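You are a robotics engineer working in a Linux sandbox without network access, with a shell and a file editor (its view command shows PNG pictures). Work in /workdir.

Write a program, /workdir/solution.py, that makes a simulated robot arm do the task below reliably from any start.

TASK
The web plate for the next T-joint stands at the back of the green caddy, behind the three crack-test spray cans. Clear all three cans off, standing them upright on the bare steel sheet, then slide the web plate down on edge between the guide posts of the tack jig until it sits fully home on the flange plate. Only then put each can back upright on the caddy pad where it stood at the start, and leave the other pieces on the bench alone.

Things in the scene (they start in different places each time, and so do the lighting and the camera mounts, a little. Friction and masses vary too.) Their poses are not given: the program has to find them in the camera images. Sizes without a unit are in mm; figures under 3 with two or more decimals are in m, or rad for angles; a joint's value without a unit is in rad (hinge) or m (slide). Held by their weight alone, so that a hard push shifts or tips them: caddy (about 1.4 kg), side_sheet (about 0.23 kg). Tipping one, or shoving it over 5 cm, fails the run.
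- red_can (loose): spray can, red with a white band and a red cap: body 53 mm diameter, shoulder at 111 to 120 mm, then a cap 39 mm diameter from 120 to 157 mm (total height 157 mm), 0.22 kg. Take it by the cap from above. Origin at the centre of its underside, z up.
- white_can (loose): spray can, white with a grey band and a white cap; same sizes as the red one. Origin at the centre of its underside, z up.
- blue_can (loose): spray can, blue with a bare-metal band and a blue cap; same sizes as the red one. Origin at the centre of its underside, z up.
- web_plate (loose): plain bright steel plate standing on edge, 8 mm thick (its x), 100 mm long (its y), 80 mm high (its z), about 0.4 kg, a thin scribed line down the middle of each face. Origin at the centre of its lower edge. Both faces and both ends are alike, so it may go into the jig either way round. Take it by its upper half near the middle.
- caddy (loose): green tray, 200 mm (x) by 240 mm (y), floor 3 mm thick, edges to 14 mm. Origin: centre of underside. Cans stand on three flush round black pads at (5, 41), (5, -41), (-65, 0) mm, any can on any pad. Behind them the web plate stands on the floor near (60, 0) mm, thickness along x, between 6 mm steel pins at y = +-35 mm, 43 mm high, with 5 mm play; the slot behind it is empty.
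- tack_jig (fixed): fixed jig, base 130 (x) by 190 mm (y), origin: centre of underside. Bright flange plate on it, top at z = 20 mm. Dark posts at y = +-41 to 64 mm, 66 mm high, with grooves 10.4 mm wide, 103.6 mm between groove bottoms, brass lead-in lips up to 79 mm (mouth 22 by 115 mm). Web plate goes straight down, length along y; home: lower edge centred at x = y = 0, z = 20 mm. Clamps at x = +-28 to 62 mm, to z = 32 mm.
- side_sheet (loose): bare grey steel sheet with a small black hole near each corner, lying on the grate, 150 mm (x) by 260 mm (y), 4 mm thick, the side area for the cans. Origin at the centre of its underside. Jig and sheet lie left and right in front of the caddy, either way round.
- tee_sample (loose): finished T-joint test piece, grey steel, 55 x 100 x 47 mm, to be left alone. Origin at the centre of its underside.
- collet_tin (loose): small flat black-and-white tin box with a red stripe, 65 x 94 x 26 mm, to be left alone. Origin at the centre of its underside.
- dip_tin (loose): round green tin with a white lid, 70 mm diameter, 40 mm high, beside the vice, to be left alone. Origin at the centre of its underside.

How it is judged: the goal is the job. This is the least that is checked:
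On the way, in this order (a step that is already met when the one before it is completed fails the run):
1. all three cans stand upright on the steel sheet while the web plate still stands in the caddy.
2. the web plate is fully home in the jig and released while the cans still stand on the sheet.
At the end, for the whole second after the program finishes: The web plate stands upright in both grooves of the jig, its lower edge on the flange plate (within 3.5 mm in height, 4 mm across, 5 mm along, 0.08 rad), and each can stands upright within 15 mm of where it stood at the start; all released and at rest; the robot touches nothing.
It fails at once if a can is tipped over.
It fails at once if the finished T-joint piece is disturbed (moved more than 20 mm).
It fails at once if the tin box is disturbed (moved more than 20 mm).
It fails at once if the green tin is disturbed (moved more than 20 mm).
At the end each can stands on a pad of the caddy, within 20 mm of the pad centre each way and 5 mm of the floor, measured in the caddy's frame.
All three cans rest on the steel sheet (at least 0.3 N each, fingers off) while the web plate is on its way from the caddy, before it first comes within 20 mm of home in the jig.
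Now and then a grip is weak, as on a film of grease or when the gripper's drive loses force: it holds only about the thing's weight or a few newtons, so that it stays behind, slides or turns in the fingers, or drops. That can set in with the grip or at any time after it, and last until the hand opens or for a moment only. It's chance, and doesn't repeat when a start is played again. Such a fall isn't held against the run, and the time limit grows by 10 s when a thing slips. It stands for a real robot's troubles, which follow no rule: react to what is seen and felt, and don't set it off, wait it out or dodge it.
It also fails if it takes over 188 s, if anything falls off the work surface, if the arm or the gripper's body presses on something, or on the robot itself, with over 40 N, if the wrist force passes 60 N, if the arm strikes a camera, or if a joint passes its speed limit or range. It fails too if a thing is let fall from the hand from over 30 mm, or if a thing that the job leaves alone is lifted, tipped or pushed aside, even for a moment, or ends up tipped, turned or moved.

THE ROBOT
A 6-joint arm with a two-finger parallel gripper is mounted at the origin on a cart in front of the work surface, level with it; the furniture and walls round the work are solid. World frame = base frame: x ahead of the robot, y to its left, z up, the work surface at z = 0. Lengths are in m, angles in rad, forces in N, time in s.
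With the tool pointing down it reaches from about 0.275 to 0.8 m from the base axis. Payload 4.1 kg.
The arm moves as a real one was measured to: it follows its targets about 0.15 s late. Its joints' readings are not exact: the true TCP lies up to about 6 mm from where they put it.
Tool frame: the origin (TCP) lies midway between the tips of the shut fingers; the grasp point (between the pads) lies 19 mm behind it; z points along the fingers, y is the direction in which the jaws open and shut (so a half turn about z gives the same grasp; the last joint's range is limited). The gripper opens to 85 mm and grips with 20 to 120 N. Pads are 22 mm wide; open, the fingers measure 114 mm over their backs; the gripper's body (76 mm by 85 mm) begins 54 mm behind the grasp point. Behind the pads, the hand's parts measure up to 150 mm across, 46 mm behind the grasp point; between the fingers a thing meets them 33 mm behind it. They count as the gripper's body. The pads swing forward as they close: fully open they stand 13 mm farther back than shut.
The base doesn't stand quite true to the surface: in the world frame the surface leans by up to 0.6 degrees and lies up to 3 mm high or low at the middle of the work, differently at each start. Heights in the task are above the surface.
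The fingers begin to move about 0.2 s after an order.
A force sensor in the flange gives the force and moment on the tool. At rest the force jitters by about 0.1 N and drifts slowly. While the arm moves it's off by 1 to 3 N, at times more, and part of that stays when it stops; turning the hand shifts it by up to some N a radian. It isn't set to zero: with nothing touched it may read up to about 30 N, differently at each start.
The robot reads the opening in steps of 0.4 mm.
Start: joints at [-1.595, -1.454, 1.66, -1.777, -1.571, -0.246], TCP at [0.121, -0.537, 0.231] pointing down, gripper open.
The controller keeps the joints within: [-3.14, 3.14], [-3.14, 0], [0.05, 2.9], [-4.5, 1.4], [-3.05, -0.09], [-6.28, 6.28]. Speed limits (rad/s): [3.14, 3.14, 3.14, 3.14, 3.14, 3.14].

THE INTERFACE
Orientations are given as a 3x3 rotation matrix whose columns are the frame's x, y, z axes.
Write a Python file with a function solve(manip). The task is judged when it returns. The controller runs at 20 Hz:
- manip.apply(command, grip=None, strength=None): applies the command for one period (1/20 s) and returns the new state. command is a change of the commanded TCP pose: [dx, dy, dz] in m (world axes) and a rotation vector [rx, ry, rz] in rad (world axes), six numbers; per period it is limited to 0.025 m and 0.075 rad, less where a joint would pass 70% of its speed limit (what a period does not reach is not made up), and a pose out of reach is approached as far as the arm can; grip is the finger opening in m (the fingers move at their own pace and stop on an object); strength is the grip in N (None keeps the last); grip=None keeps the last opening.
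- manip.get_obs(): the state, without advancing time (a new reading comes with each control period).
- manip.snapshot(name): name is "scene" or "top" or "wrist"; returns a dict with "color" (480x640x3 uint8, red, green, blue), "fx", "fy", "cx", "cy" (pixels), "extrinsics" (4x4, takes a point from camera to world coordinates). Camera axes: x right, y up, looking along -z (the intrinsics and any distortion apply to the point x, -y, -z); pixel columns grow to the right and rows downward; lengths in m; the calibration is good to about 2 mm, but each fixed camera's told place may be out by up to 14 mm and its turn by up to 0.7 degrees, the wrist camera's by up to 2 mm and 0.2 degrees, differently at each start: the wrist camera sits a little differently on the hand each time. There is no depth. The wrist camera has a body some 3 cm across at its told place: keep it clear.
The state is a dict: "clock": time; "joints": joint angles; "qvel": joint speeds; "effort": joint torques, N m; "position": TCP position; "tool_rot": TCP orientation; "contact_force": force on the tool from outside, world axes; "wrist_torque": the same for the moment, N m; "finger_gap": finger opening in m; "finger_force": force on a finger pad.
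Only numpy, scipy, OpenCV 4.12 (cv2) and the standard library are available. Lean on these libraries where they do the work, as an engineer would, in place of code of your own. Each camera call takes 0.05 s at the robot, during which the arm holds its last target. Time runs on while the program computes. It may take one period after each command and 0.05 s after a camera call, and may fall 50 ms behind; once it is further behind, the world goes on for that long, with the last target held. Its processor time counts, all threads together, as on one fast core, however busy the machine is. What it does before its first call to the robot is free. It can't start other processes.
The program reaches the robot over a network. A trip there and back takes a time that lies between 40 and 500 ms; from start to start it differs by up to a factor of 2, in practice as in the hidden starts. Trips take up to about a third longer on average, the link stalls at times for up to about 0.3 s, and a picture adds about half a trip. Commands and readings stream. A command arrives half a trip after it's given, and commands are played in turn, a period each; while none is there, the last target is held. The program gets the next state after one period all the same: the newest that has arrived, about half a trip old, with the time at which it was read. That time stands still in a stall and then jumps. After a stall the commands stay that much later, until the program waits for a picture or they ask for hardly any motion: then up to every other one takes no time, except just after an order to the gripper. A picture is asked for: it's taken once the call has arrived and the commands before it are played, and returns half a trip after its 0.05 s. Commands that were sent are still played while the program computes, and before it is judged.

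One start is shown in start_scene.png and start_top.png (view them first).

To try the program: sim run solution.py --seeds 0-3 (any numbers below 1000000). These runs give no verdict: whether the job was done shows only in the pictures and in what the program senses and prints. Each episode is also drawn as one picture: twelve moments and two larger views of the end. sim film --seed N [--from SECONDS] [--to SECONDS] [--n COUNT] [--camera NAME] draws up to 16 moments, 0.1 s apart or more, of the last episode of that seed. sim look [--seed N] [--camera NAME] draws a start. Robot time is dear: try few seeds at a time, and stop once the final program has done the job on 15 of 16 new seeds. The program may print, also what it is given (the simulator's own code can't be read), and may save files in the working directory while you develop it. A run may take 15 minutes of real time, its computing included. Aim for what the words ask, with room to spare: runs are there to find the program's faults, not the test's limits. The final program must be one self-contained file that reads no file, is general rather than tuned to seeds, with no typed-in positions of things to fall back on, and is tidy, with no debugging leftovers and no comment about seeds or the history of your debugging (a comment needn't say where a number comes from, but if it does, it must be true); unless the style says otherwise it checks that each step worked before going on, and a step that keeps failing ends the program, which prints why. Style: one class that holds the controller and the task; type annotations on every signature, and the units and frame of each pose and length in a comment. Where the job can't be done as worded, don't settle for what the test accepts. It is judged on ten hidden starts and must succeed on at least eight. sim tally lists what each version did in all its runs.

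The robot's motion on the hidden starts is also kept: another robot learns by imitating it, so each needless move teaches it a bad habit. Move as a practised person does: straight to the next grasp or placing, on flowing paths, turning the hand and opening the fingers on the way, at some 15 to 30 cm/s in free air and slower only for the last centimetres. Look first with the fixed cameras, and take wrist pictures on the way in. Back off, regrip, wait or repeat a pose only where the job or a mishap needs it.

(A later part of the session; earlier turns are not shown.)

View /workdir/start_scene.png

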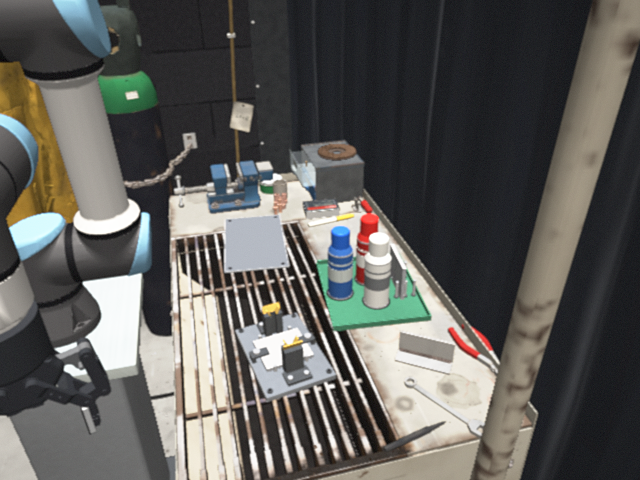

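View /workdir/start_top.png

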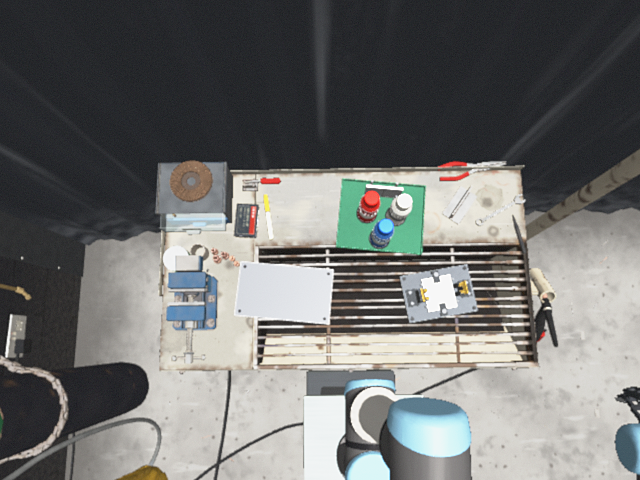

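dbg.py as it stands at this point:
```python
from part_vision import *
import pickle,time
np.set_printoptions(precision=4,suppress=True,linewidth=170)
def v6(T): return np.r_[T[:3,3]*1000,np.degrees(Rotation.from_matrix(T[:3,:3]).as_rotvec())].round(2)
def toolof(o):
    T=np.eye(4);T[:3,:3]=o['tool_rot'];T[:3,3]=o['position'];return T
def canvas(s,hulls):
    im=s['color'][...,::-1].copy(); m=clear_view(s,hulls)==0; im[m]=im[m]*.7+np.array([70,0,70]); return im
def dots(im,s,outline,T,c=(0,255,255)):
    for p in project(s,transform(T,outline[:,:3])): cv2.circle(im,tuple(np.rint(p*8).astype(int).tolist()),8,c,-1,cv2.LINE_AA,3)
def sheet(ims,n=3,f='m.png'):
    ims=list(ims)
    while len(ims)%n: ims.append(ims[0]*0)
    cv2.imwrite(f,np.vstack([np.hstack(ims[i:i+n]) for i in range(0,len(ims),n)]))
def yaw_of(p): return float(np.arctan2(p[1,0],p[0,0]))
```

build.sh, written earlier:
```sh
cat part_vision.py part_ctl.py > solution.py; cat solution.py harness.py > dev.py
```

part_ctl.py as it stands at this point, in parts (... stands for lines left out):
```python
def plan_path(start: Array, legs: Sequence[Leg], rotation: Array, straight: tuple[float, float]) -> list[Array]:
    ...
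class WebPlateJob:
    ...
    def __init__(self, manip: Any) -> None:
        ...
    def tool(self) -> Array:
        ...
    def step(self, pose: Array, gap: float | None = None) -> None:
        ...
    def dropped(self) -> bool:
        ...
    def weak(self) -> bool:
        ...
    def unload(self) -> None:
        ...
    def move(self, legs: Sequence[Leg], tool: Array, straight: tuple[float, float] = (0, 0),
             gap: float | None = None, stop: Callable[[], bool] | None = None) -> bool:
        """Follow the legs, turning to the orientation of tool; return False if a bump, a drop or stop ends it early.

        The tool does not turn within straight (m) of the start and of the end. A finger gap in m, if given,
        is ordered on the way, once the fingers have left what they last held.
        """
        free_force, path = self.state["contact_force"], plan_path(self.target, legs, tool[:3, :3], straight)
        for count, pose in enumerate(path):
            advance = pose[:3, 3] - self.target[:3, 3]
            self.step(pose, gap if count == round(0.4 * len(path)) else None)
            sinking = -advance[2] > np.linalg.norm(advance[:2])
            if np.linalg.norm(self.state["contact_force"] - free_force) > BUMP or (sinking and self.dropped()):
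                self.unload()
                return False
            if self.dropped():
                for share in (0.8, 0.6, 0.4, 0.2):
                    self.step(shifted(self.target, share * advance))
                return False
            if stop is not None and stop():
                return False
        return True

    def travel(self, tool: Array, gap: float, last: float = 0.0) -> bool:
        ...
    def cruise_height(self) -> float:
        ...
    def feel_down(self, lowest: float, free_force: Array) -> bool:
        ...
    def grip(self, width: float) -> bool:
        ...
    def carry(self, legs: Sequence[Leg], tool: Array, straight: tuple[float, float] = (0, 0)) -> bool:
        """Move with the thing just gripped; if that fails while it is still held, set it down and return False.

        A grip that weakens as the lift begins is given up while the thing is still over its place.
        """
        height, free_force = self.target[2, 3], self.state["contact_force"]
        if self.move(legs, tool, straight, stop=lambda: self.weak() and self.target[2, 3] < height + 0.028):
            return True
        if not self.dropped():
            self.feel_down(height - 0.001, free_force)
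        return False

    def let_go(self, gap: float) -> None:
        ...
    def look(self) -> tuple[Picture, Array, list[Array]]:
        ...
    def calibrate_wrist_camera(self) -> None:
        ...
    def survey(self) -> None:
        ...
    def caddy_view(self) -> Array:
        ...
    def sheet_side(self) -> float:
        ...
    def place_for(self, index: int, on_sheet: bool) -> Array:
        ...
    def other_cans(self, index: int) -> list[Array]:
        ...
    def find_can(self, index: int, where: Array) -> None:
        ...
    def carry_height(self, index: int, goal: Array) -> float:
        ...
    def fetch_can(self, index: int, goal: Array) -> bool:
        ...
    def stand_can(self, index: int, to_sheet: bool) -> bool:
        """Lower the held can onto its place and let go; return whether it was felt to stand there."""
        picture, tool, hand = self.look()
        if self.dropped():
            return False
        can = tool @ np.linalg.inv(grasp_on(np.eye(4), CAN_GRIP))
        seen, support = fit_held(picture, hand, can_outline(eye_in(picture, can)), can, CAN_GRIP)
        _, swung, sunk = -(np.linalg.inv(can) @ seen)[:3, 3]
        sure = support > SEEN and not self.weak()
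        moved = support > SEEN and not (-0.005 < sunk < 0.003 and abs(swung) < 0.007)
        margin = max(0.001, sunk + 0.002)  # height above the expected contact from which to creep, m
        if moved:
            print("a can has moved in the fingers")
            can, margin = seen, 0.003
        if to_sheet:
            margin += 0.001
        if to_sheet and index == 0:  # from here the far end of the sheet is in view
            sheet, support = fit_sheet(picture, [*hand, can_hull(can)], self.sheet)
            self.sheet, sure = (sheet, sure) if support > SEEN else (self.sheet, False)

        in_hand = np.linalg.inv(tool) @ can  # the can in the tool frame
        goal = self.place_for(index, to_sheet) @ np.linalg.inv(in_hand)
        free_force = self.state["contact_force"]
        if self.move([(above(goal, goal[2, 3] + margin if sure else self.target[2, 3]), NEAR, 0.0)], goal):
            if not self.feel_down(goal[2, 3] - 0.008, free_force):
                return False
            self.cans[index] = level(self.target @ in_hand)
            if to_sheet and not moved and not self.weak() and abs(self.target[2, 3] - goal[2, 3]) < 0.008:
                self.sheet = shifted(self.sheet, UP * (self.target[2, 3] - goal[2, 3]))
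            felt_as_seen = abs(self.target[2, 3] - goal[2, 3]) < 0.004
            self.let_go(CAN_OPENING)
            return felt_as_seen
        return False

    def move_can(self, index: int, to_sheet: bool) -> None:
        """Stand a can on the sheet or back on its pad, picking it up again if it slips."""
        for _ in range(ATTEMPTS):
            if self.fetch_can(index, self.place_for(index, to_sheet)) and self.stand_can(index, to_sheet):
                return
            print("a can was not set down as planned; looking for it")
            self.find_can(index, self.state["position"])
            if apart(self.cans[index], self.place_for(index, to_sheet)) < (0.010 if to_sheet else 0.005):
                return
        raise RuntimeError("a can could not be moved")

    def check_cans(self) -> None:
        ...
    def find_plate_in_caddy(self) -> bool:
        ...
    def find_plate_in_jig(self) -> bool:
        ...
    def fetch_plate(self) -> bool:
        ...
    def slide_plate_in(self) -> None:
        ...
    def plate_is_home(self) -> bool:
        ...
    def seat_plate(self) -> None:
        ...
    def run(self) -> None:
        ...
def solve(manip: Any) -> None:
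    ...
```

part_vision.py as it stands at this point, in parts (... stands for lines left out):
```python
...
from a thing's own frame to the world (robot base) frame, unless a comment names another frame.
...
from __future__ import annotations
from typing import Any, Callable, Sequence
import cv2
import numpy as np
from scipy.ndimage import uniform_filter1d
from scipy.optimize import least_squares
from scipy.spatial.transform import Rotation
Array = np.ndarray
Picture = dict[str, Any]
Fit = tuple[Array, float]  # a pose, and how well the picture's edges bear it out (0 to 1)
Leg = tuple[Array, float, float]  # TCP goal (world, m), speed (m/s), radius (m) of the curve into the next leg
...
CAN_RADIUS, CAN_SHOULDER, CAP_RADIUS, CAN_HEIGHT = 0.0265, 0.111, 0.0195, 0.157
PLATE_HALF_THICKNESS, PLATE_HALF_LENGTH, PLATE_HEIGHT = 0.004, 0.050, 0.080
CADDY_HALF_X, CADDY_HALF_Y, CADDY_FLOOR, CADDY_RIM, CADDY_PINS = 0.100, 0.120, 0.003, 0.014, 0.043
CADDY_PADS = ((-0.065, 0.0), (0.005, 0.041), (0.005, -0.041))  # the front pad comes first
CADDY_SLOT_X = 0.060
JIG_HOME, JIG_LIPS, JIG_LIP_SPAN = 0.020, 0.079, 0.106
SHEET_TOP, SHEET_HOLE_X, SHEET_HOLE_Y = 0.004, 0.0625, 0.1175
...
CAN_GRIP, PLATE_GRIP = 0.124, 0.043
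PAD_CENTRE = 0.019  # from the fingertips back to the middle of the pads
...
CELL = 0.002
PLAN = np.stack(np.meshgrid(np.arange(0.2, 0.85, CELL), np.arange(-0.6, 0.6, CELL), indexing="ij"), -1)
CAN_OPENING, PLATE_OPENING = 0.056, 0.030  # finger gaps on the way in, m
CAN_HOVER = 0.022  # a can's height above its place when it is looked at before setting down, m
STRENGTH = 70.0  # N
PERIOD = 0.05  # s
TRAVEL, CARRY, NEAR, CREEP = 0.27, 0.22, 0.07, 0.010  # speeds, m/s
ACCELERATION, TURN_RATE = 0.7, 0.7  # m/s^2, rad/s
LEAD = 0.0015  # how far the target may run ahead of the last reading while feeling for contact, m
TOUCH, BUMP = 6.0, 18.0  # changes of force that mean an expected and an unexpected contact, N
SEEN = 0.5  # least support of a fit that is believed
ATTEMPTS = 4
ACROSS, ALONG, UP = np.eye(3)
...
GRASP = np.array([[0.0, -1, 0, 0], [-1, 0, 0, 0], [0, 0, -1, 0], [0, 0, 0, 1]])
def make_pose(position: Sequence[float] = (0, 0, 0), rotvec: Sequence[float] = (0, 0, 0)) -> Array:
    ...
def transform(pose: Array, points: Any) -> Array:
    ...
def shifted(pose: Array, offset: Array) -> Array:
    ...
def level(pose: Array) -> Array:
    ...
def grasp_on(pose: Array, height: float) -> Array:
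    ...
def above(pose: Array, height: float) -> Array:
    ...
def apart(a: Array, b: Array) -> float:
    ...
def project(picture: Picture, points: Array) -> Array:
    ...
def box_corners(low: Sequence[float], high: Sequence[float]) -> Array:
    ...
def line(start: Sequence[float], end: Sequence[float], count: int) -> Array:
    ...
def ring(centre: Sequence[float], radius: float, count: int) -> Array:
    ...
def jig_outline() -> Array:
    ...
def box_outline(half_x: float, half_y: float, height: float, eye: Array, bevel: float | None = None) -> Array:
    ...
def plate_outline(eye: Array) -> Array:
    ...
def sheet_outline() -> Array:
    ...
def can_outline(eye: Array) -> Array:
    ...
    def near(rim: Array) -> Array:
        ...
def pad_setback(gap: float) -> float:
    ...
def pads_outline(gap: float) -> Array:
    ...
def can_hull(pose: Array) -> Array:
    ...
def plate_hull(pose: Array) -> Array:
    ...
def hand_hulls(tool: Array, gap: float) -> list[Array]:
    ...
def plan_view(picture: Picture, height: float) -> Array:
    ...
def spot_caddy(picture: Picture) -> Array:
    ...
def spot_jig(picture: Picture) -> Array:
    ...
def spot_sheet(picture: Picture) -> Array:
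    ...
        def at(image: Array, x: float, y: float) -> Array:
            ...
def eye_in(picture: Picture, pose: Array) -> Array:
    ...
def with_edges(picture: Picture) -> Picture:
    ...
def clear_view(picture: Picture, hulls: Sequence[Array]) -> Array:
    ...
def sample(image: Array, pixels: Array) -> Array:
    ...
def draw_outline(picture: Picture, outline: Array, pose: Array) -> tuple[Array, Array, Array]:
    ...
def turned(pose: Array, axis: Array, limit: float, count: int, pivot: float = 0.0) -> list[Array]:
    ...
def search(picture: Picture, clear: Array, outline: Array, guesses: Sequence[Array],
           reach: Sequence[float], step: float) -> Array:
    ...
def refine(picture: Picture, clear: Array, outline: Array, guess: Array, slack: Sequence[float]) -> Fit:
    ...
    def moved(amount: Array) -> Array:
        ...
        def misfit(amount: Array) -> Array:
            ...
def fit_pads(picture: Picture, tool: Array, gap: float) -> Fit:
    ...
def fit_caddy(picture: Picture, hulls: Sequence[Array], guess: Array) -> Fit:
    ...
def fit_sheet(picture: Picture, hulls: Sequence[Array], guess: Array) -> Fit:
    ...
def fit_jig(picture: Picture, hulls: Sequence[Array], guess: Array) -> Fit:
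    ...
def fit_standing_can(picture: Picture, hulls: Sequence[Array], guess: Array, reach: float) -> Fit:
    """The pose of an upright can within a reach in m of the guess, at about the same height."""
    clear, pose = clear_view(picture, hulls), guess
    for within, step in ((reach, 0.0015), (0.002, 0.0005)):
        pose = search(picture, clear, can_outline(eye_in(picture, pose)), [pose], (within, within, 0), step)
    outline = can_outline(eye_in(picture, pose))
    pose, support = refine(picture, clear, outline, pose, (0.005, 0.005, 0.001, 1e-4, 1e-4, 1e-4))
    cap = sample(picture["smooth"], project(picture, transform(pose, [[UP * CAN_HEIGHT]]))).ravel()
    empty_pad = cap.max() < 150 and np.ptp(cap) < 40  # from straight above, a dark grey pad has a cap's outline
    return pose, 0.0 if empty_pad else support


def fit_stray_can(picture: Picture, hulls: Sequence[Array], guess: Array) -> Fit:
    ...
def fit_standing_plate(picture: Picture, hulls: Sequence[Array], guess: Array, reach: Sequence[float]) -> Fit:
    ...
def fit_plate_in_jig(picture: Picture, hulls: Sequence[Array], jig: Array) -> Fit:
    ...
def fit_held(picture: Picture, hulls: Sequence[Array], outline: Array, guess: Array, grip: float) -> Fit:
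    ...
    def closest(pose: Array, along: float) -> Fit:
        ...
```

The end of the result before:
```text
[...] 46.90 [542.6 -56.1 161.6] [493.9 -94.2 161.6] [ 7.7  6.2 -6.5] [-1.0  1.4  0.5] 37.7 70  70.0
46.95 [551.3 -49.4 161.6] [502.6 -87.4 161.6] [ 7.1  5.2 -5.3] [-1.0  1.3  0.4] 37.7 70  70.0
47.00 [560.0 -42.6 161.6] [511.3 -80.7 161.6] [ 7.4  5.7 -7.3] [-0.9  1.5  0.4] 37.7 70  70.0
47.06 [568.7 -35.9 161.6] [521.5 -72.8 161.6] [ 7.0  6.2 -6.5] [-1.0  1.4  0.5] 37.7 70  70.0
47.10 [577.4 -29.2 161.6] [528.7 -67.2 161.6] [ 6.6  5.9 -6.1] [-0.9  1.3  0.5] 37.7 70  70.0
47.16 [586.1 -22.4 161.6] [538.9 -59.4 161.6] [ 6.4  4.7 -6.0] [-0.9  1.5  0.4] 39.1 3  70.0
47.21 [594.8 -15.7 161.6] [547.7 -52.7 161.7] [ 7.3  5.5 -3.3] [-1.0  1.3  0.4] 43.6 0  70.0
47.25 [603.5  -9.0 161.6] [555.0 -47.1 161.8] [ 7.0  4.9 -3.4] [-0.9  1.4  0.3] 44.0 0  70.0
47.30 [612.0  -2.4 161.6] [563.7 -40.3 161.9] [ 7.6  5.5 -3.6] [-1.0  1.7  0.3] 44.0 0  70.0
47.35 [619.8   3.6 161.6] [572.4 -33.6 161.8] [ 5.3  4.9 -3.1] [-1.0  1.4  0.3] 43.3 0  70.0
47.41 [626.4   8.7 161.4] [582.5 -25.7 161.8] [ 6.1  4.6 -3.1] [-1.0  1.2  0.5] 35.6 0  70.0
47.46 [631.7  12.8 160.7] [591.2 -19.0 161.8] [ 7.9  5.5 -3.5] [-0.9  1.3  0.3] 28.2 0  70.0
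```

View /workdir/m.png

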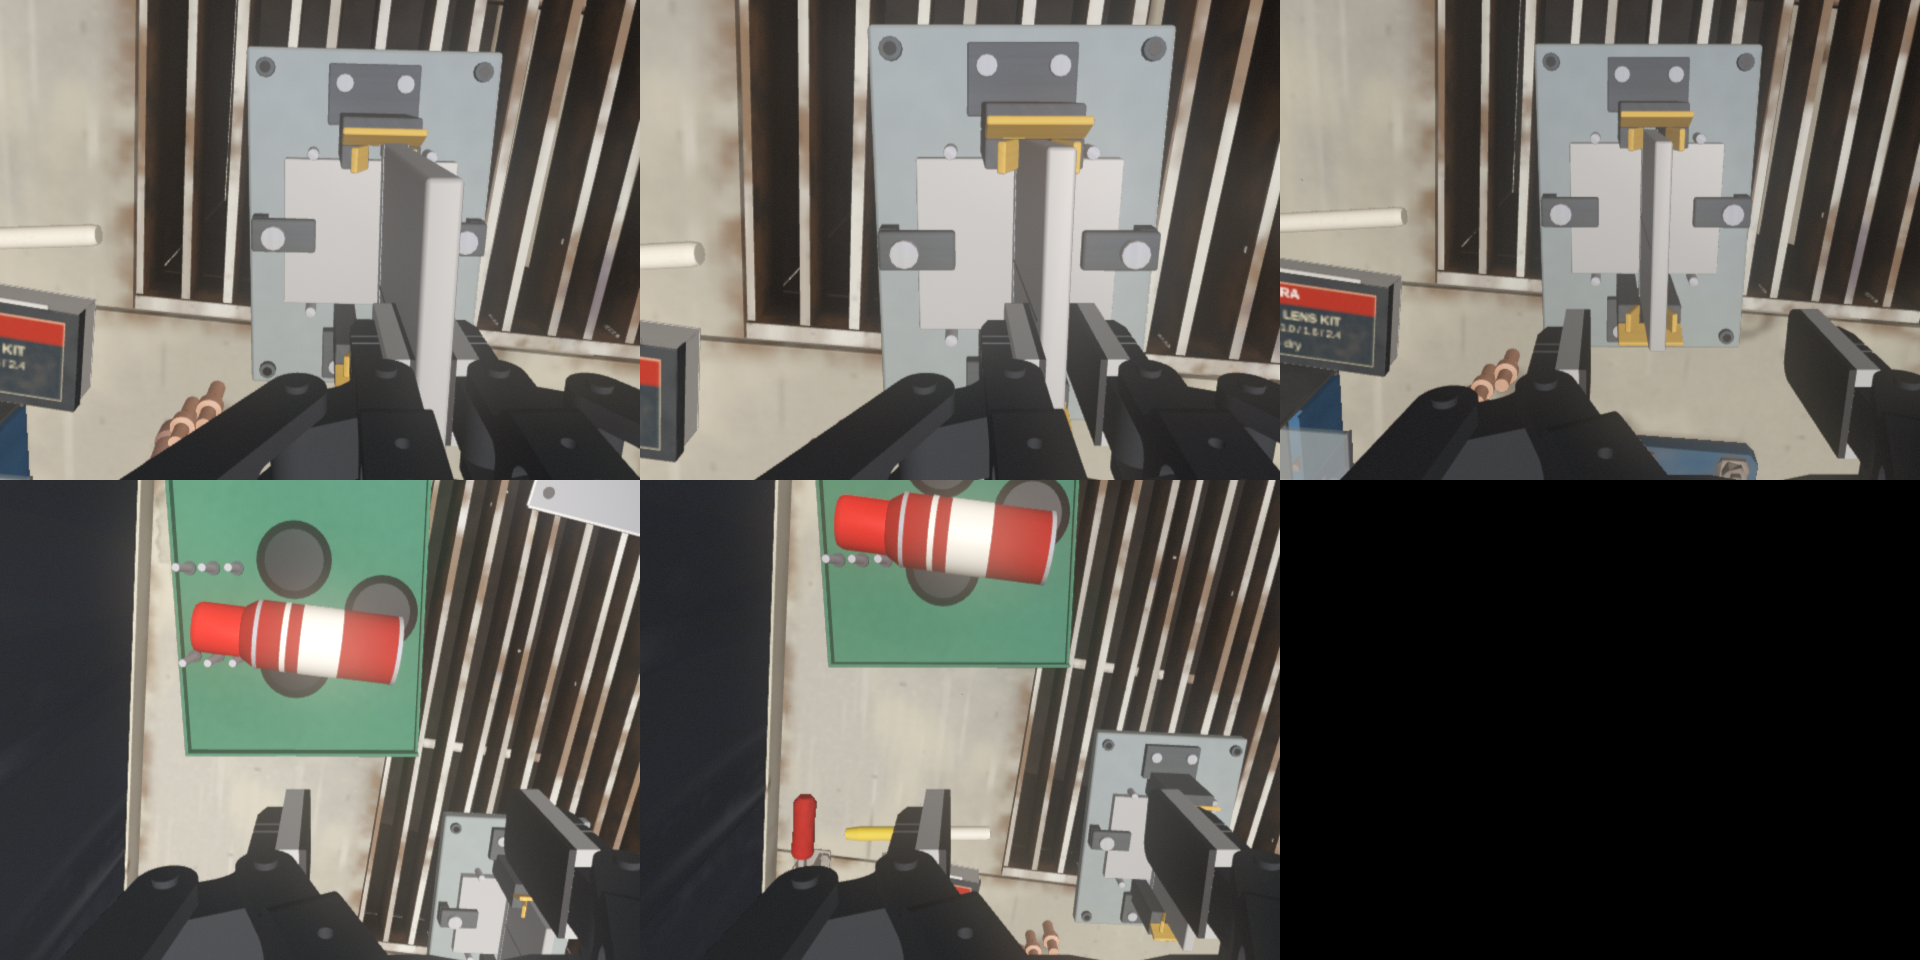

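```bash
cd /workdir; python3 - <<'E'
s=open('part_ctl.py').read()
def cut(a,b,new):
    global s
    i=s.index(a); j=s.index(b,i) if b else len(s); s=s[:i]+new+s[j:]
cut("            sinking = -advance","        return True\n\n    def travel",'''            bumped = np.linalg.norm(self.state["contact_force"] - free_force) > BUMP
            if bumped or self.dropped() or (stop is not None and stop()):
                if bumped or -advance[2] > np.linalg.norm(advance[:2]):  # going on down could press on something
                    self.unload()
                elif self.dropped():
                    for share in (0.8, 0.6, 0.4, 0.2):
                        self.step(shifted(self.target, share * advance))
                return False
''')
cut("        if self.move([(above(goal, goal[2, 3] + margin if sure","    def move_can(",'''        if sure:
            self.move([(goal[:3, 3] + UP * margin, NEAR, 0.0)], goal, stop=self.weak)
        else:
            self.move([(above(goal, self.target[2, 3]), NEAR, 0.0)], goal)
        if not self.feel_down(goal[2, 3] - 0.008, free_force):
            return False
        self.cans[index] = level(self.target @ in_hand)
        surprise = self.target[2, 3] - goal[2, 3]  # how much higher the contact came than expected, m
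        if to_sheet and not moved and not self.weak() and abs(surprise) < 0.008:
            self.sheet = shifted(self.sheet, UP * surprise)
        self.let_go(CAN_OPENING)
        return bool(abs(surprise) < 0.004)

''')
s=s.replace("return whether it was felt to stand there","return whether it was felt to stand as expected")
open('part_ctl.py','w').write(s)
E
sed -i 's/cap.max() < 150/cap.max() < 170/' part_vision.py; sh build.sh
mkdir -p lk; for s in $(seq 500 539); do f=$(sim look --seed $s --camera top | awk '{print $2}'); cp $f lk/$s.png; done
cat > t14.py <<'E'
from dbg import *
import glob
s=pickle.load(open('d/s_0.pkl','rb'))['top']; ims=[]
for f in sorted(glob.glob('lk/*.png')):
    s['color']=cv2.imread(f)[...,::-1].copy(); im=s['color'][...,::-1].copy()
    for fn,ol in ((spot_caddy,box_outline(.1,.12,.014,np.array([0,0,1.]))),(spot_jig,jig_outline()[::3]),(spot_sheet,sheet_outline()[::3])):
        try:
            for p in project(s,transform(fn(s),ol[:,:3])): im[int(p[1]+.5),int(p[0]+.5)]=(255,0,255)
        except RuntimeError as e: print(f,e)
    ims.append(im[140:360,190:530])
sheet(ims,5)
E
python3 t14.py
```

View /workdir/m.png

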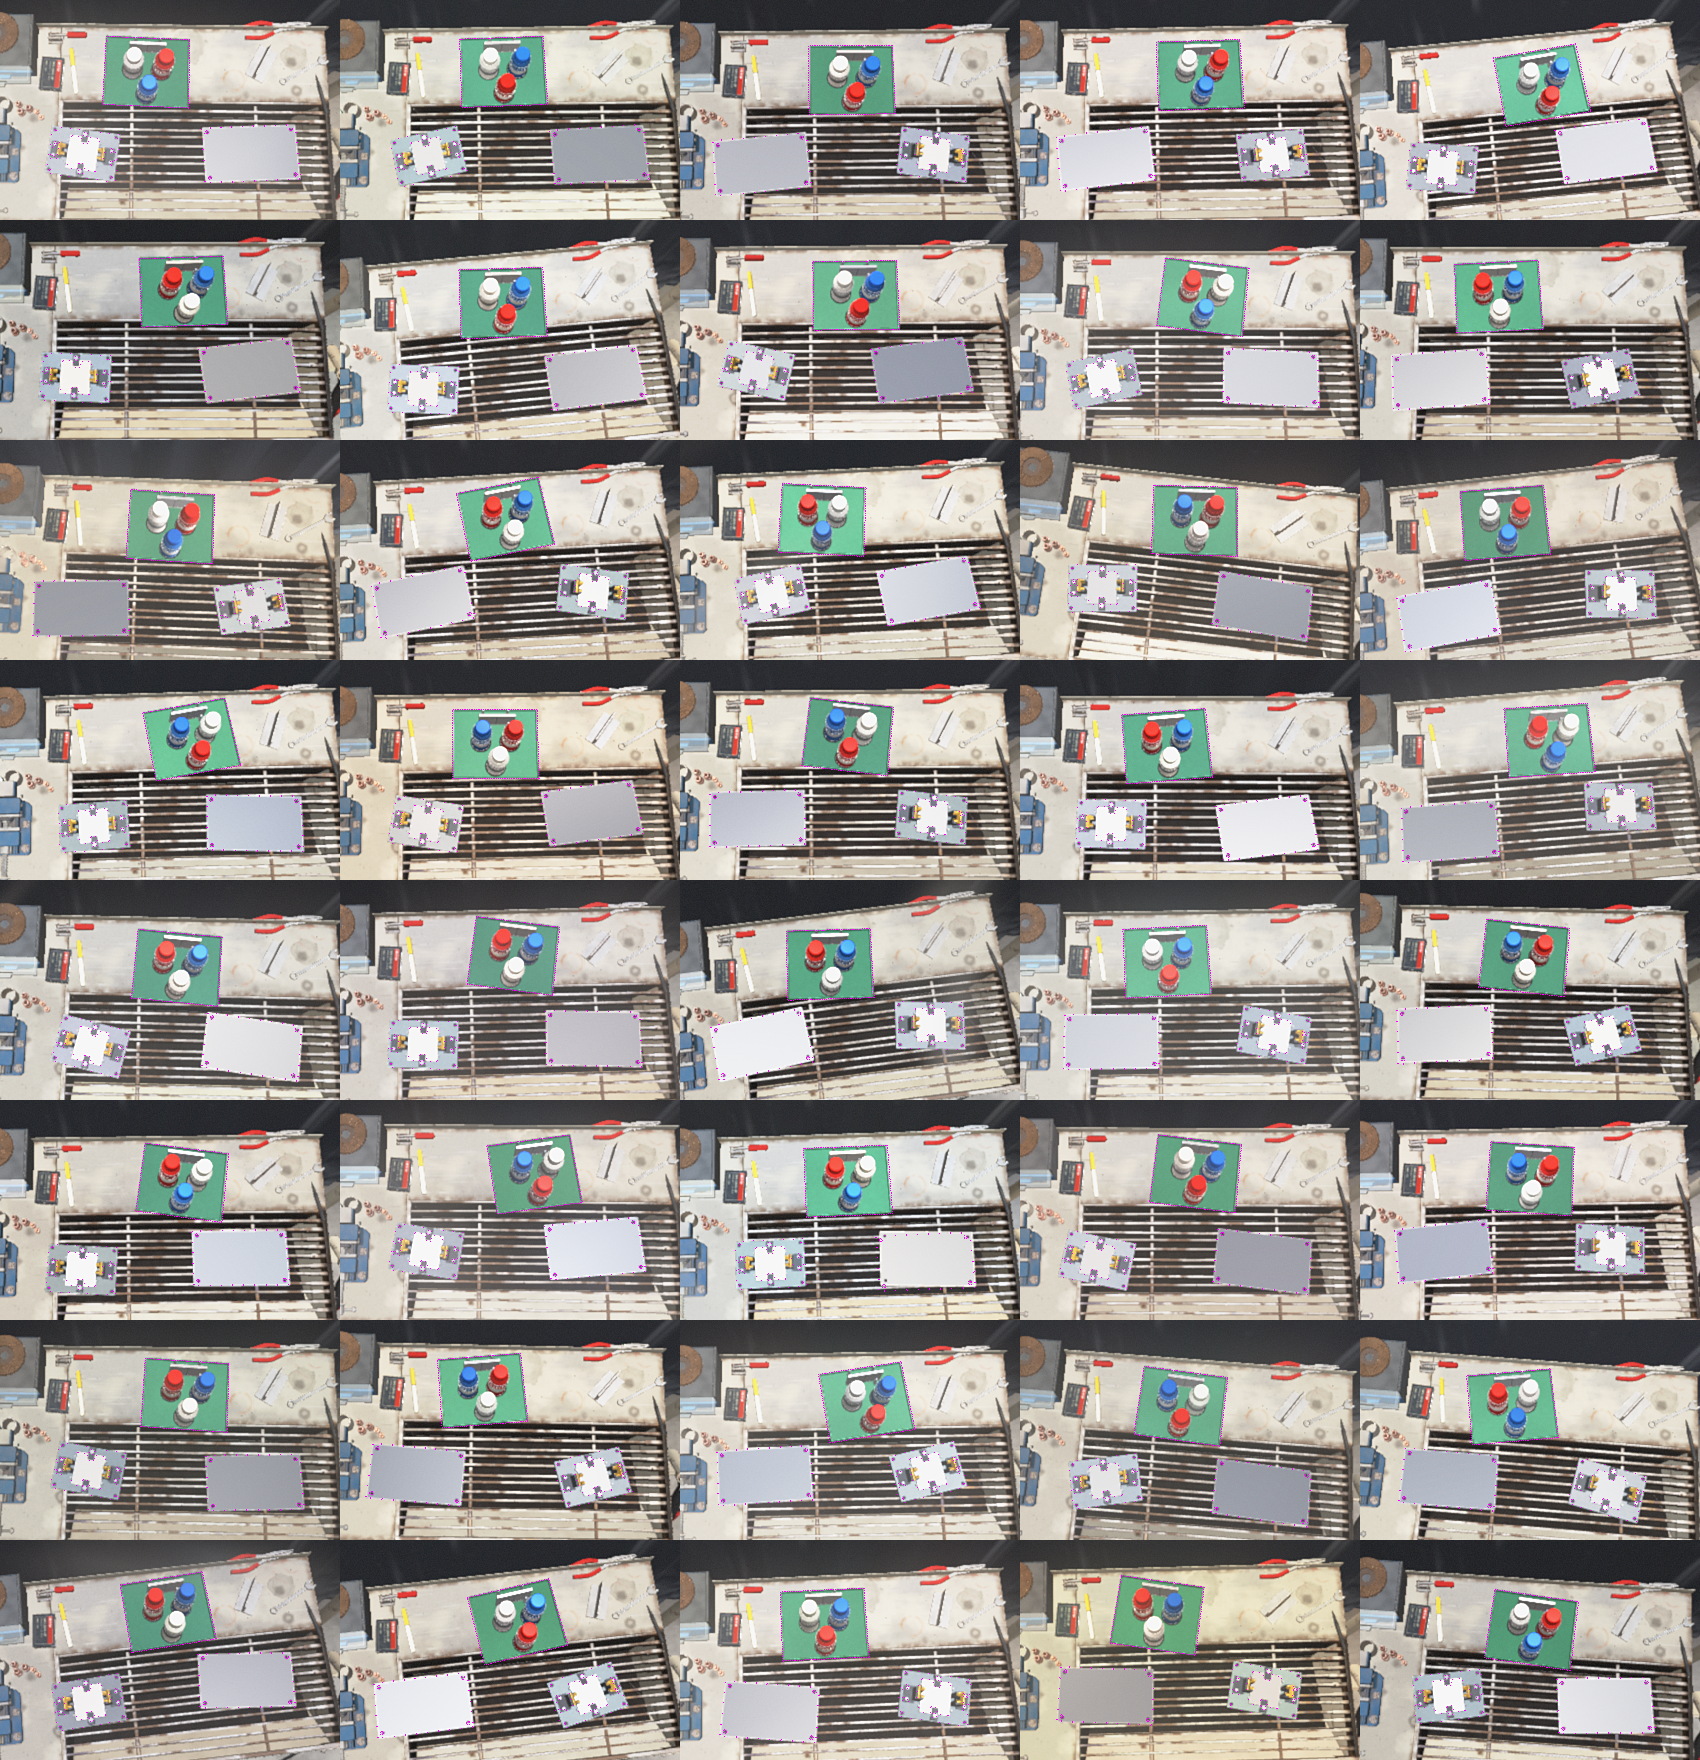

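```bash
cd /workdir; cat > t15.py <<'E'
from dbg import *
import glob
s=pickle.load(open('d/s_0.pkl','rb'))['top']; bad={}
V={'haze':lambda i:i*.85+38,'warm':lambda i:i*[1.04,1,.88],'cool':lambda i:i*[.9,1,1.08],'dark':lambda i:i*.7,'bright':lambda i:i*1.2}
for f in sorted(glob.glob('lk/*.png')):
    im=cv2.imread(f)[...,::-1].copy()
    for fn in (spot_caddy,spot_jig,spot_sheet):
        s['color']=im; ref=fn(s)
        for k,v in V.items():
            s['color']=np.clip(v(im.astype(float)),0,255).astype('u1')
            try: e=v6(np.linalg.inv(ref)@fn(s)); ok=np.hypot(*e[:2])<8 and abs(e[5])<3
            except RuntimeError: ok=False
            if not ok: bad.setdefault((fn.__name__,k),[]).append(f[3:6])
print(bad)
E
python3 t15.py; sed -n '/controller and task/,$p' solution.py; awk 'length>120' solution.py
```

```text
{('spot_sheet', 'warm'): ['504'], ('spot_sheet', 'bright'): ['504', '527'], ('spot_jig', 'warm'): ['512', '515', '516', '525', '538'], ('spot_jig', 'cool'): ['512', '522'], ('spot_caddy', 'haze'): ['513'], ('spot_sheet', 'haze'): ['527'], ('spot_sheet', 'dark'): ['527']}
# ---------------------------------------------------------------- controller and task

class WebPlateJob:
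    """Drives the arm through the job. Every pose held here is in the world frame, in m, unless noted."""

    def __init__(self, manip: Any) -> None:
        self.manip = manip
        self.state: dict[str, Any] = manip.get_obs()
        self.target = self.tool()  # the commanded tool pose
        self.held_gap = 0.0  # finger gap in m on the thing in the hand; 0 when the hand is empty
        self.told_mount = self.true_mount = np.eye(4)  # the wrist camera in the tool frame
        self.caddy = self.sheet = self.jig = self.plate = np.eye(4)
        self.cans: list[Array] = []  # where the cans stand now, in the order in which they leave the caddy
        self.homes: list[Array] = []  # where they stood at the start

    # ------------------------------------------------------------ arm, fingers and camera

    def tool(self) -> Array:
        """The tool's pose in the last reading."""
        pose = make_pose(self.state["position"])
        pose[:3, :3] = self.state["tool_rot"]
        return pose

    def step(self, pose: Array, gap: float | None = None) -> None:
        """Command a tool pose, and a finger gap in m if one is given, for one period."""
        turn = Rotation.from_matrix(pose[:3, :3] @ self.target[:3, :3].T).as_rotvec()
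        self.state = self.manip.apply(np.append(pose[:3, 3] - self.target[:3, 3], turn), gap, STRENGTH)
        self.target = pose

    def dropped(self) -> bool:
        """Whether the fingers have closed past the thing they held."""
        return self.state["finger_gap"] < self.held_gap - 0.003

    def weak(self) -> bool:
        """Whether the pads press much less than they were told to."""
        return self.state["finger_force"] < 0.4 * STRENGTH

    def unload(self) -> None:
        """Take the target back to where the arm was last read to be."""
        excess = self.state["position"] - self.target[:3, 3]
        count = int(np.linalg.norm(excess) / 0.015) + 1
        for _ in range(count):
            self.step(shifted(self.target, excess / count))

    def move(self, legs: Sequence[Leg], tool: Array, straight: tuple[float, float] = (0, 0),
             gap: float | None = None, stop: Callable[[], bool] | None = None) -> bool:
        """Follow the legs, turning to the orientation of tool; return False if a bump, a drop or stop ends it early.

        The tool does not turn within straight (m) of the start and of the end. A finger gap in m, if given,
        is ordered on the way, once the fingers have left what they last held.
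        """
        free_force, path = self.state["contact_force"], plan_path(self.target, legs, tool[:3, :3], straight)
        for count, pose in enumerate(path):
            advance = pose[:3, 3] - self.target[:3, 3]
            self.step(pose, gap if count == round(0.4 * len(path)) else None)
            bumped = np.linalg.norm(self.state["contact_force"] - free_force) > BUMP
            if bumped or self.dropped() or (stop is not None and stop()):
                if bumped or -advance[2] > np.linalg.norm(advance[:2]):  # going on down could press on something
                    self.unload()
                elif self.dropped():
                    for share in (0.8, 0.6, 0.4, 0.2):
                        self.step(shifted(self.target, share * advance))
                return False
        return True

    def travel(self, tool: Array, gap: float, last: float = 0.0) -> bool:
        """Take the empty hand over the cans to a tool pose; gap is its opening and last its slow stretch, in m."""
        cruise = self.cruise_height()
        legs = [(tool[:3, 3] + UP * last, TRAVEL, 0.0), (tool[:3, 3], NEAR, 0.0)]
        if apart(self.target, tool) > 0.03:
            if tool[2, 3] < cruise:
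                legs.insert(0, (above(tool, cruise), TRAVEL, 0.04))
            if self.target[2, 3] < cruise - 0.005:
                legs.insert(0, (above(self.target, cruise), TRAVEL, 0.04))
        return self.move(legs, tool, (0.0, 2 * last), gap)

    def cruise_height(self) -> float:
        """World height in m at which the fingertips pass well over the cans."""
        return self.caddy[2, 3] + CAN_HEIGHT + 0.035

    def feel_down(self, lowest: float, free_force: Array) -> bool:
        """Creep down, at most to a world height of the TCP in m; return whether the held thing met a support.

        The contact is stiff and the readings come late, so the target never gets more than LEAD ahead of them.
        """
        touched, deadline = False, self.state["clock"] + 20
        while self.state["clock"] < deadline:
            height, force = self.state["position"][2], self.state["contact_force"] - free_force
            lag = height - self.target[2, 3]
            touched = force[2] > (TOUCH if lag < 2 * LEAD else BUMP)
            if touched or self.dropped() or height < lowest or np.linalg.norm(force[:2]) > BUMP:
                break
            still_rising = lag < -LEAD
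            self.step(shifted(self.target, -UP * (0.0 if still_rising else np.clip(LEAD - lag, 0, CREEP * PERIOD))))
        self.unload()
        return bool(touched)

    def grip(self, width: float) -> bool:
        """Close the fingers; return whether they hold something of the given width in m firmly."""
        self.step(self.target, 0.0)
        for _ in range(round(3 / PERIOD)):
            before = self.state
            self.step(self.target)
            gap = self.state["finger_gap"]
            fresh = self.state["clock"] > before["clock"] + PERIOD / 2
            if fresh and gap < width + 0.003 and abs(gap - before["finger_gap"]) < 0.0005:
                break
        self.held_gap = gap if abs(gap - width) < 0.003 and not self.weak() else 0.0
        return self.held_gap > 0

    def carry(self, legs: Sequence[Leg], tool: Array, straight: tuple[float, float] = (0, 0)) -> bool:
        """Move with the thing just gripped; if that fails while it is still held, set it down and return False.

        A grip that weakens as the lift begins is given up while the thing is still over its place.
        """
        height, free_force = self.target[2, 3], self.state["contact_force"]
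        if self.move(legs, tool, straight, stop=lambda: self.weak() and self.target[2, 3] < height + 0.028):
            return True
        if not self.dropped():
            self.feel_down(height - 0.001, free_force)
        return False

    def let_go(self, gap: float) -> None:
        """Open the fingers to a gap in m, and go on as soon as they are clear."""
        clear, self.held_gap = min(gap - 0.002, self.state["finger_gap"] + 0.003), 0.0
        self.step(self.target, gap)
        for _ in range(round(3 / PERIOD)):
            if self.state["finger_gap"] > clear:
                return
            self.step(self.target)
        raise RuntimeError("the fingers do not open")

    def look(self) -> tuple[Picture, Array, list[Array]]:
        """A wrist picture, the tool's pose when it was taken, and the hulls of the hand in it."""
        picture = self.manip.snapshot("wrist")
        self.state = self.manip.get_obs()
        tool = picture["extrinsics"] @ np.linalg.inv(self.told_mount)
        picture = with_edges({**picture, "extrinsics": tool @ self.true_mount})
        return picture, tool, hand_hulls(tool, self.state["finger_gap"])

    # ------------------------------------------------------------ finding things

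    def calibrate_wrist_camera(self) -> None:
        """With the arm at rest, correct the camera's place along the jaws so that the pads lie about the TCP."""
        picture, tool = with_edges(self.manip.snapshot("wrist")), self.tool()
        self.told_mount = np.linalg.inv(tool) @ picture["extrinsics"]
        seen, support = fit_pads(picture, tool, self.state["finger_gap"])
        if support < SEEN:
            raise RuntimeError("the finger pads are not in the wrist picture")
        self.true_mount = shifted(self.told_mount, -ALONG * (np.linalg.inv(tool) @ seen)[1, 3])

    def survey(self) -> None:
        """Find everything from the top, then the caddy and its cans exactly on the way to the front can."""
        top = self.manip.snapshot("top")
        self.caddy, self.jig, self.sheet = spot_caddy(top), spot_jig(top), spot_sheet(top)
        for _ in range(ATTEMPTS):
            self.travel(self.caddy_view(), self.state["finger_gap"])
            picture, _, hand = self.look()
            caddy, support = fit_caddy(picture, hand, self.caddy)
            if support < SEEN:
                continue
            error = caddy[:3, 3] - self.caddy[:3, 3]  # the top camera's, much the same across the bench
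            self.caddy, self.jig, self.sheet = level(caddy), shifted(self.jig, error), shifted(self.sheet, error)
            pads = sorted(CADDY_PADS, key=lambda pad: (pad[0], -self.sheet_side() * pad[1]))
            fits = [fit_standing_can(picture, hand, level(caddy @ make_pose((*pad, CADDY_FLOOR))), 0.009)
                    for pad in pads]
            if all(support > SEEN for _, support in fits):
                self.homes = [level(pose) for pose, _ in fits]
                self.cans = list(self.homes)
                self.plate = level(caddy @ make_pose((CADDY_SLOT_X, 0, CADDY_FLOOR)))
                return
        raise RuntimeError("the caddy with its three cans is not in the wrist picture")

    def caddy_view(self) -> Array:
        """Tool pose over the front can from which the camera sees the whole caddy."""
        return grasp_on(self.caddy @ make_pose((CADDY_PADS[0][0] + 0.01, 0.012, 0)), 0.28)

    def sheet_side(self) -> float:
        """+1 if the sheet lies to the left of the jig, else -1."""
        return float(np.sign(self.sheet[1, 3] - self.jig[1, 3]))

    def place_for(self, index: int, on_sheet: bool) -> Array:
        """A can's pose on its pad, or in a row on the sheet that is filled from the far end."""
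        if not on_sheet:
            return self.homes[index]
        place = transform(self.sheet, (0, self.sheet_side() * 0.074 * (1 - index), SHEET_TOP))
        return shifted(self.homes[index], place - self.homes[index][:3, 3])

    def other_cans(self, index: int) -> list[Array]:
        """Hulls of all cans but one."""
        return [can_hull(can) for i, can in enumerate(self.cans) if i != index]

    def find_can(self, index: int, where: Array) -> None:
        """Open the hand and look for a can that is no longer held, near a world point in m."""
        self.let_go(CAN_OPENING)
        places = self.place_for(index, False), self.place_for(index, True)
        nearest = min(places, key=lambda pose: apart(pose, make_pose(where)))
        guess = shifted(nearest, np.append(where[:2] - nearest[:2, 3], 0))
        way_back = self.cans[index][:3, 3] - guess[:3, 3]  # it fell before the fingers showed it
        guess = shifted(guess, (1 - UP) * way_back * min(1.0, 0.04 / (np.linalg.norm(way_back) + 1e-9)))
        for aside in (0.03, 0.11):  # the second view shows what the hand hid in the first
            self.travel(grasp_on(shifted(guess, ALONG * aside), 0.30), CAN_OPENING)
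            picture, _, hand = self.look()
            can, support = fit_stray_can(picture, hand + self.other_cans(index), guess)
            if support > SEEN:
                self.cans[index] = level(can)
                return
        raise RuntimeError("a can slipped from the fingers and does not stand upright where it fell")

    # ------------------------------------------------------------ cans

    def carry_height(self, index: int, goal: Array) -> float:
        """World height in m for a can's underside on its way: low, unless something stands in its path."""
        start, way = self.cans[index][:2, 3], goal[:2, 3] - self.cans[index][:2, 3]
        obstacles = [(can[:2, 3], CAN_RADIUS, CAN_HEIGHT) for i, can in enumerate(self.cans) if i != index]
        obstacles += [(transform(self.plate, ALONG * y)[:2], 0.012, 0.1) for y in np.linspace(-0.045, 0.045, 7)]
        obstacles += [(self.jig[:2, 3], 0.07, 0.1)]
        height = 0.038
        for centre, radius, top in obstacles:
            nearest = start + way * np.clip((centre - start) @ way / (way @ way + 1e-9), 0, 1)
            if np.linalg.norm(centre - nearest) < radius + CAN_RADIUS + 0.006:
                height = max(height, top + 0.025)
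        return max(self.cans[index][2, 3], goal[2, 3]) + height

    def fetch_can(self, index: int, goal: Array) -> bool:
        """Pick a can up and bring it just above the goal; return whether it is still in the hand."""
        if not (self.travel(grasp_on(self.cans[index], CAN_GRIP), CAN_OPENING, last=0.015)
                and self.grip(2 * CAP_RADIUS)):
            return False
        height, hover = self.carry_height(index, goal) + CAN_GRIP, grasp_on(goal, CAN_GRIP + CAN_HOVER)
        return self.carry([(above(self.target, height), CARRY, 0.018), (above(hover, height), CARRY, 0.016),
                           (hover[:3, 3], CARRY, 0.0)], hover)

    def stand_can(self, index: int, to_sheet: bool) -> bool:
        """Lower the held can onto its place and let go; return whether it was felt to stand as expected."""
        picture, tool, hand = self.look()
        if self.dropped():
            return False
        can = tool @ np.linalg.inv(grasp_on(np.eye(4), CAN_GRIP))
        seen, support = fit_held(picture, hand, can_outline(eye_in(picture, can)), can, CAN_GRIP)
        _, swung, sunk = -(np.linalg.inv(can) @ seen)[:3, 3]
        sure = support > SEEN and not self.weak()
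        moved = support > SEEN and not (-0.005 < sunk < 0.003 and abs(swung) < 0.007)
        margin = max(0.001, sunk + 0.002)  # height above the expected contact from which to creep, m
        if moved:
            print("a can has moved in the fingers")
            can, margin = seen, 0.003
        if to_sheet:
            margin += 0.001
        if to_sheet and index == 0:  # from here the far end of the sheet is in view
            sheet, support = fit_sheet(picture, [*hand, can_hull(can)], self.sheet)
            self.sheet, sure = (sheet, sure) if support > SEEN else (self.sheet, False)

        in_hand = np.linalg.inv(tool) @ can  # the can in the tool frame
        goal = self.place_for(index, to_sheet) @ np.linalg.inv(in_hand)
        free_force = self.state["contact_force"]
        if sure:
            self.move([(goal[:3, 3] + UP * margin, NEAR, 0.0)], goal, stop=self.weak)
        else:
            self.move([(above(goal, self.target[2, 3]), NEAR, 0.0)], goal)
        if not self.feel_down(goal[2, 3] - 0.008, free_force):
            return False
        self.cans[index] = level(self.target @ in_hand)
        surprise = self.target[2, 3] - goal[2, 3]  # how much higher the contact came than expected, m
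        if to_sheet and not moved and not self.weak() and abs(surprise) < 0.008:
            self.sheet = shifted(self.sheet, UP * surprise)
        self.let_go(CAN_OPENING)
        return bool(abs(surprise) < 0.004)

    def move_can(self, index: int, to_sheet: bool) -> None:
        """Stand a can on the sheet or back on its pad, picking it up again if it slips."""
        for _ in range(ATTEMPTS):
            if self.fetch_can(index, self.place_for(index, to_sheet)) and self.stand_can(index, to_sheet):
                return
            print("a can was not set down as planned; looking for it")
            self.find_can(index, self.state["position"])
            if apart(self.cans[index], self.place_for(index, to_sheet)) < (0.010 if to_sheet else 0.005):
                return
        raise RuntimeError("a can could not be moved")

    def check_cans(self) -> None:
        """Rise clear of the caddy and see that each can stands where it stood at the start."""
        for _ in range(ATTEMPTS):
            self.travel(self.caddy_view(), CAN_OPENING)
            picture, _, hand = self.look()
            fits = [fit_standing_can(picture, hand, home, 0.024) for home in self.homes]
            if any(support < SEEN for _, support in fits):
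                continue
            self.cans = [level(pose) for pose, _ in fits]
            astray = [i for i, home in enumerate(self.homes) if apart(self.cans[i], home) > 0.008]
            if not astray:
                return
            self.move_can(astray[0], to_sheet=False)
        raise RuntimeError("not every can is seen standing where it stood at the start")

    # ------------------------------------------------------------ web plate

    def find_plate_in_caddy(self) -> bool:
        """Look at the web plate on the way down to it; return whether it stands in the caddy."""
        self.travel(grasp_on(self.plate, 0.125), PLATE_OPENING)
        for _ in range(ATTEMPTS):
            picture, _, hand = self.look()
            plate, support = fit_standing_plate(picture, hand, self.plate, (0.006, 0.016, 0))
            if support > SEEN:
                self.plate = level(plate)
                return True
        return False

    def find_plate_in_jig(self) -> bool:
        """Rise over the jig and look at the web plate; return whether it is between the posts."""
        self.travel(grasp_on(level(self.jig), self.cruise_height() - self.jig[2, 3]), CAN_OPENING)
        for _ in range(ATTEMPTS):
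            picture, _, hand = self.look()
            jig, jig_support = fit_jig(picture, [*hand, plate_hull(self.jig @ make_pose(UP * JIG_HOME))], self.jig)
            plate, plate_support = fit_plate_in_jig(picture, hand, jig)
            if min(jig_support, plate_support) > SEEN:
                self.jig, self.plate = jig, plate
                return True
        return False

    def fetch_plate(self) -> bool:
        """Pick the web plate up and bring it above the jig; return whether it is still in the hand."""
        if not (self.travel(grasp_on(self.plate, PLATE_GRIP), PLATE_OPENING, last=0.02)
                and self.grip(2 * PLATE_HALF_THICKNESS)):
            return False
        hover = grasp_on(level(self.jig), JIG_LIPS + 0.030 + PLATE_GRIP)
        return self.carry([(above(self.target, hover[2, 3]), CARRY, 0.05), (hover[:3, 3], CARRY, 0.0)],
                          hover, (CADDY_PINS + 0.015, 0.0))

    def slide_plate_in(self) -> None:
        """Line the held plate up with the grooves, both seen in one picture, and lower it onto the flange."""
        hover = self.target[2, 3]
        for _ in range(ATTEMPTS):
            picture, tool, hand = self.look()
            if self.dropped():
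                return
            plate = tool @ np.linalg.inv(grasp_on(np.eye(4), PLATE_GRIP))
            plate, plate_support = fit_held(picture, hand, plate_outline(eye_in(picture, plate)), plate, PLATE_GRIP)
            jig, jig_support = fit_jig(picture, [*hand, plate_hull(plate)], self.jig)
            if min(plate_support, jig_support) < SEEN:
                continue
            self.jig = jig
            goal = jig @ make_pose(UP * JIG_HOME) @ np.linalg.inv(plate) @ tool
            mouth = min(JIG_LIPS + 0.004 - JIG_HOME, self.target[2, 3] - goal[2, 3])  # lined up by this height, m
            legs = [(goal[:3, 3] + jig[:3, 2] * height, NEAR, 0.005) for height in (mouth, min(mouth, 0.0025))]
            free_force, was_weak = self.state["contact_force"], self.weak()
            # A grip that weakens or recovers may have let the plate slide, which calls for a new picture.
            if self.move(legs, goal, (0.0, mouth), stop=lambda: self.weak() != was_weak):
                self.feel_down(goal[2, 3] - 0.005, free_force)
            if self.dropped() or self.target[2, 3] < goal[2, 3] + 0.006:
                return
            if self.weak() == was_weak:
                print("the web plate caught on the jig; lifting it to look again")
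                self.move([(above(self.target, hover), NEAR, 0.0)], self.target)
        raise RuntimeError("the web plate could not be lined up with the grooves and lowered")

    def plate_is_home(self) -> bool:
        """Whether the web plate, as last seen, stands on the flange in both grooves."""
        offset = np.linalg.inv(self.jig @ make_pose(UP * JIG_HOME)) @ self.plate
        tilt = Rotation.from_matrix(offset[:3, :3]).magnitude()
        return bool(np.all(np.abs(offset[:3, 3]) < (0.003, 0.004, 0.0035)) and tilt < 0.06)

    def seat_plate(self) -> None:
        """Move the web plate from the caddy to its home in the jig, taking it again if it slips."""
        found = self.find_plate_in_caddy()
        for _ in range(ATTEMPTS):
            if not found:
                raise RuntimeError("the web plate stands neither in the caddy nor in the jig")
            if self.fetch_plate():
                self.slide_plate_in()
            at_jig = apart(self.tool(), self.jig) < apart(self.tool(), self.caddy)
            self.let_go(CAN_OPENING if at_jig else PLATE_OPENING)
            found = self.find_plate_in_jig() if at_jig else self.find_plate_in_caddy()
            if found and self.plate_is_home():
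                return
            print("the web plate is not home")
        raise RuntimeError("the web plate could not be seated")

    # ------------------------------------------------------------ the job

    def run(self) -> None:
        """Do the whole job; a step that keeps failing raises RuntimeError with the reason."""
        self.calibrate_wrist_camera()
        self.survey()
        for index in range(len(self.cans)):
            self.move_can(index, to_sheet=True)
        self.seat_plate()
        for index in reversed(range(len(self.cans))):
            self.move_can(index, to_sheet=False)
        self.check_cans()


def solve(manip: Any) -> None:
    try:
        WebPlateJob(manip).run()
    except RuntimeError as reason:
        print(f"stopped: {reason}")
    else:
        print("done: the web plate is home and the cans are back on their pads")
```

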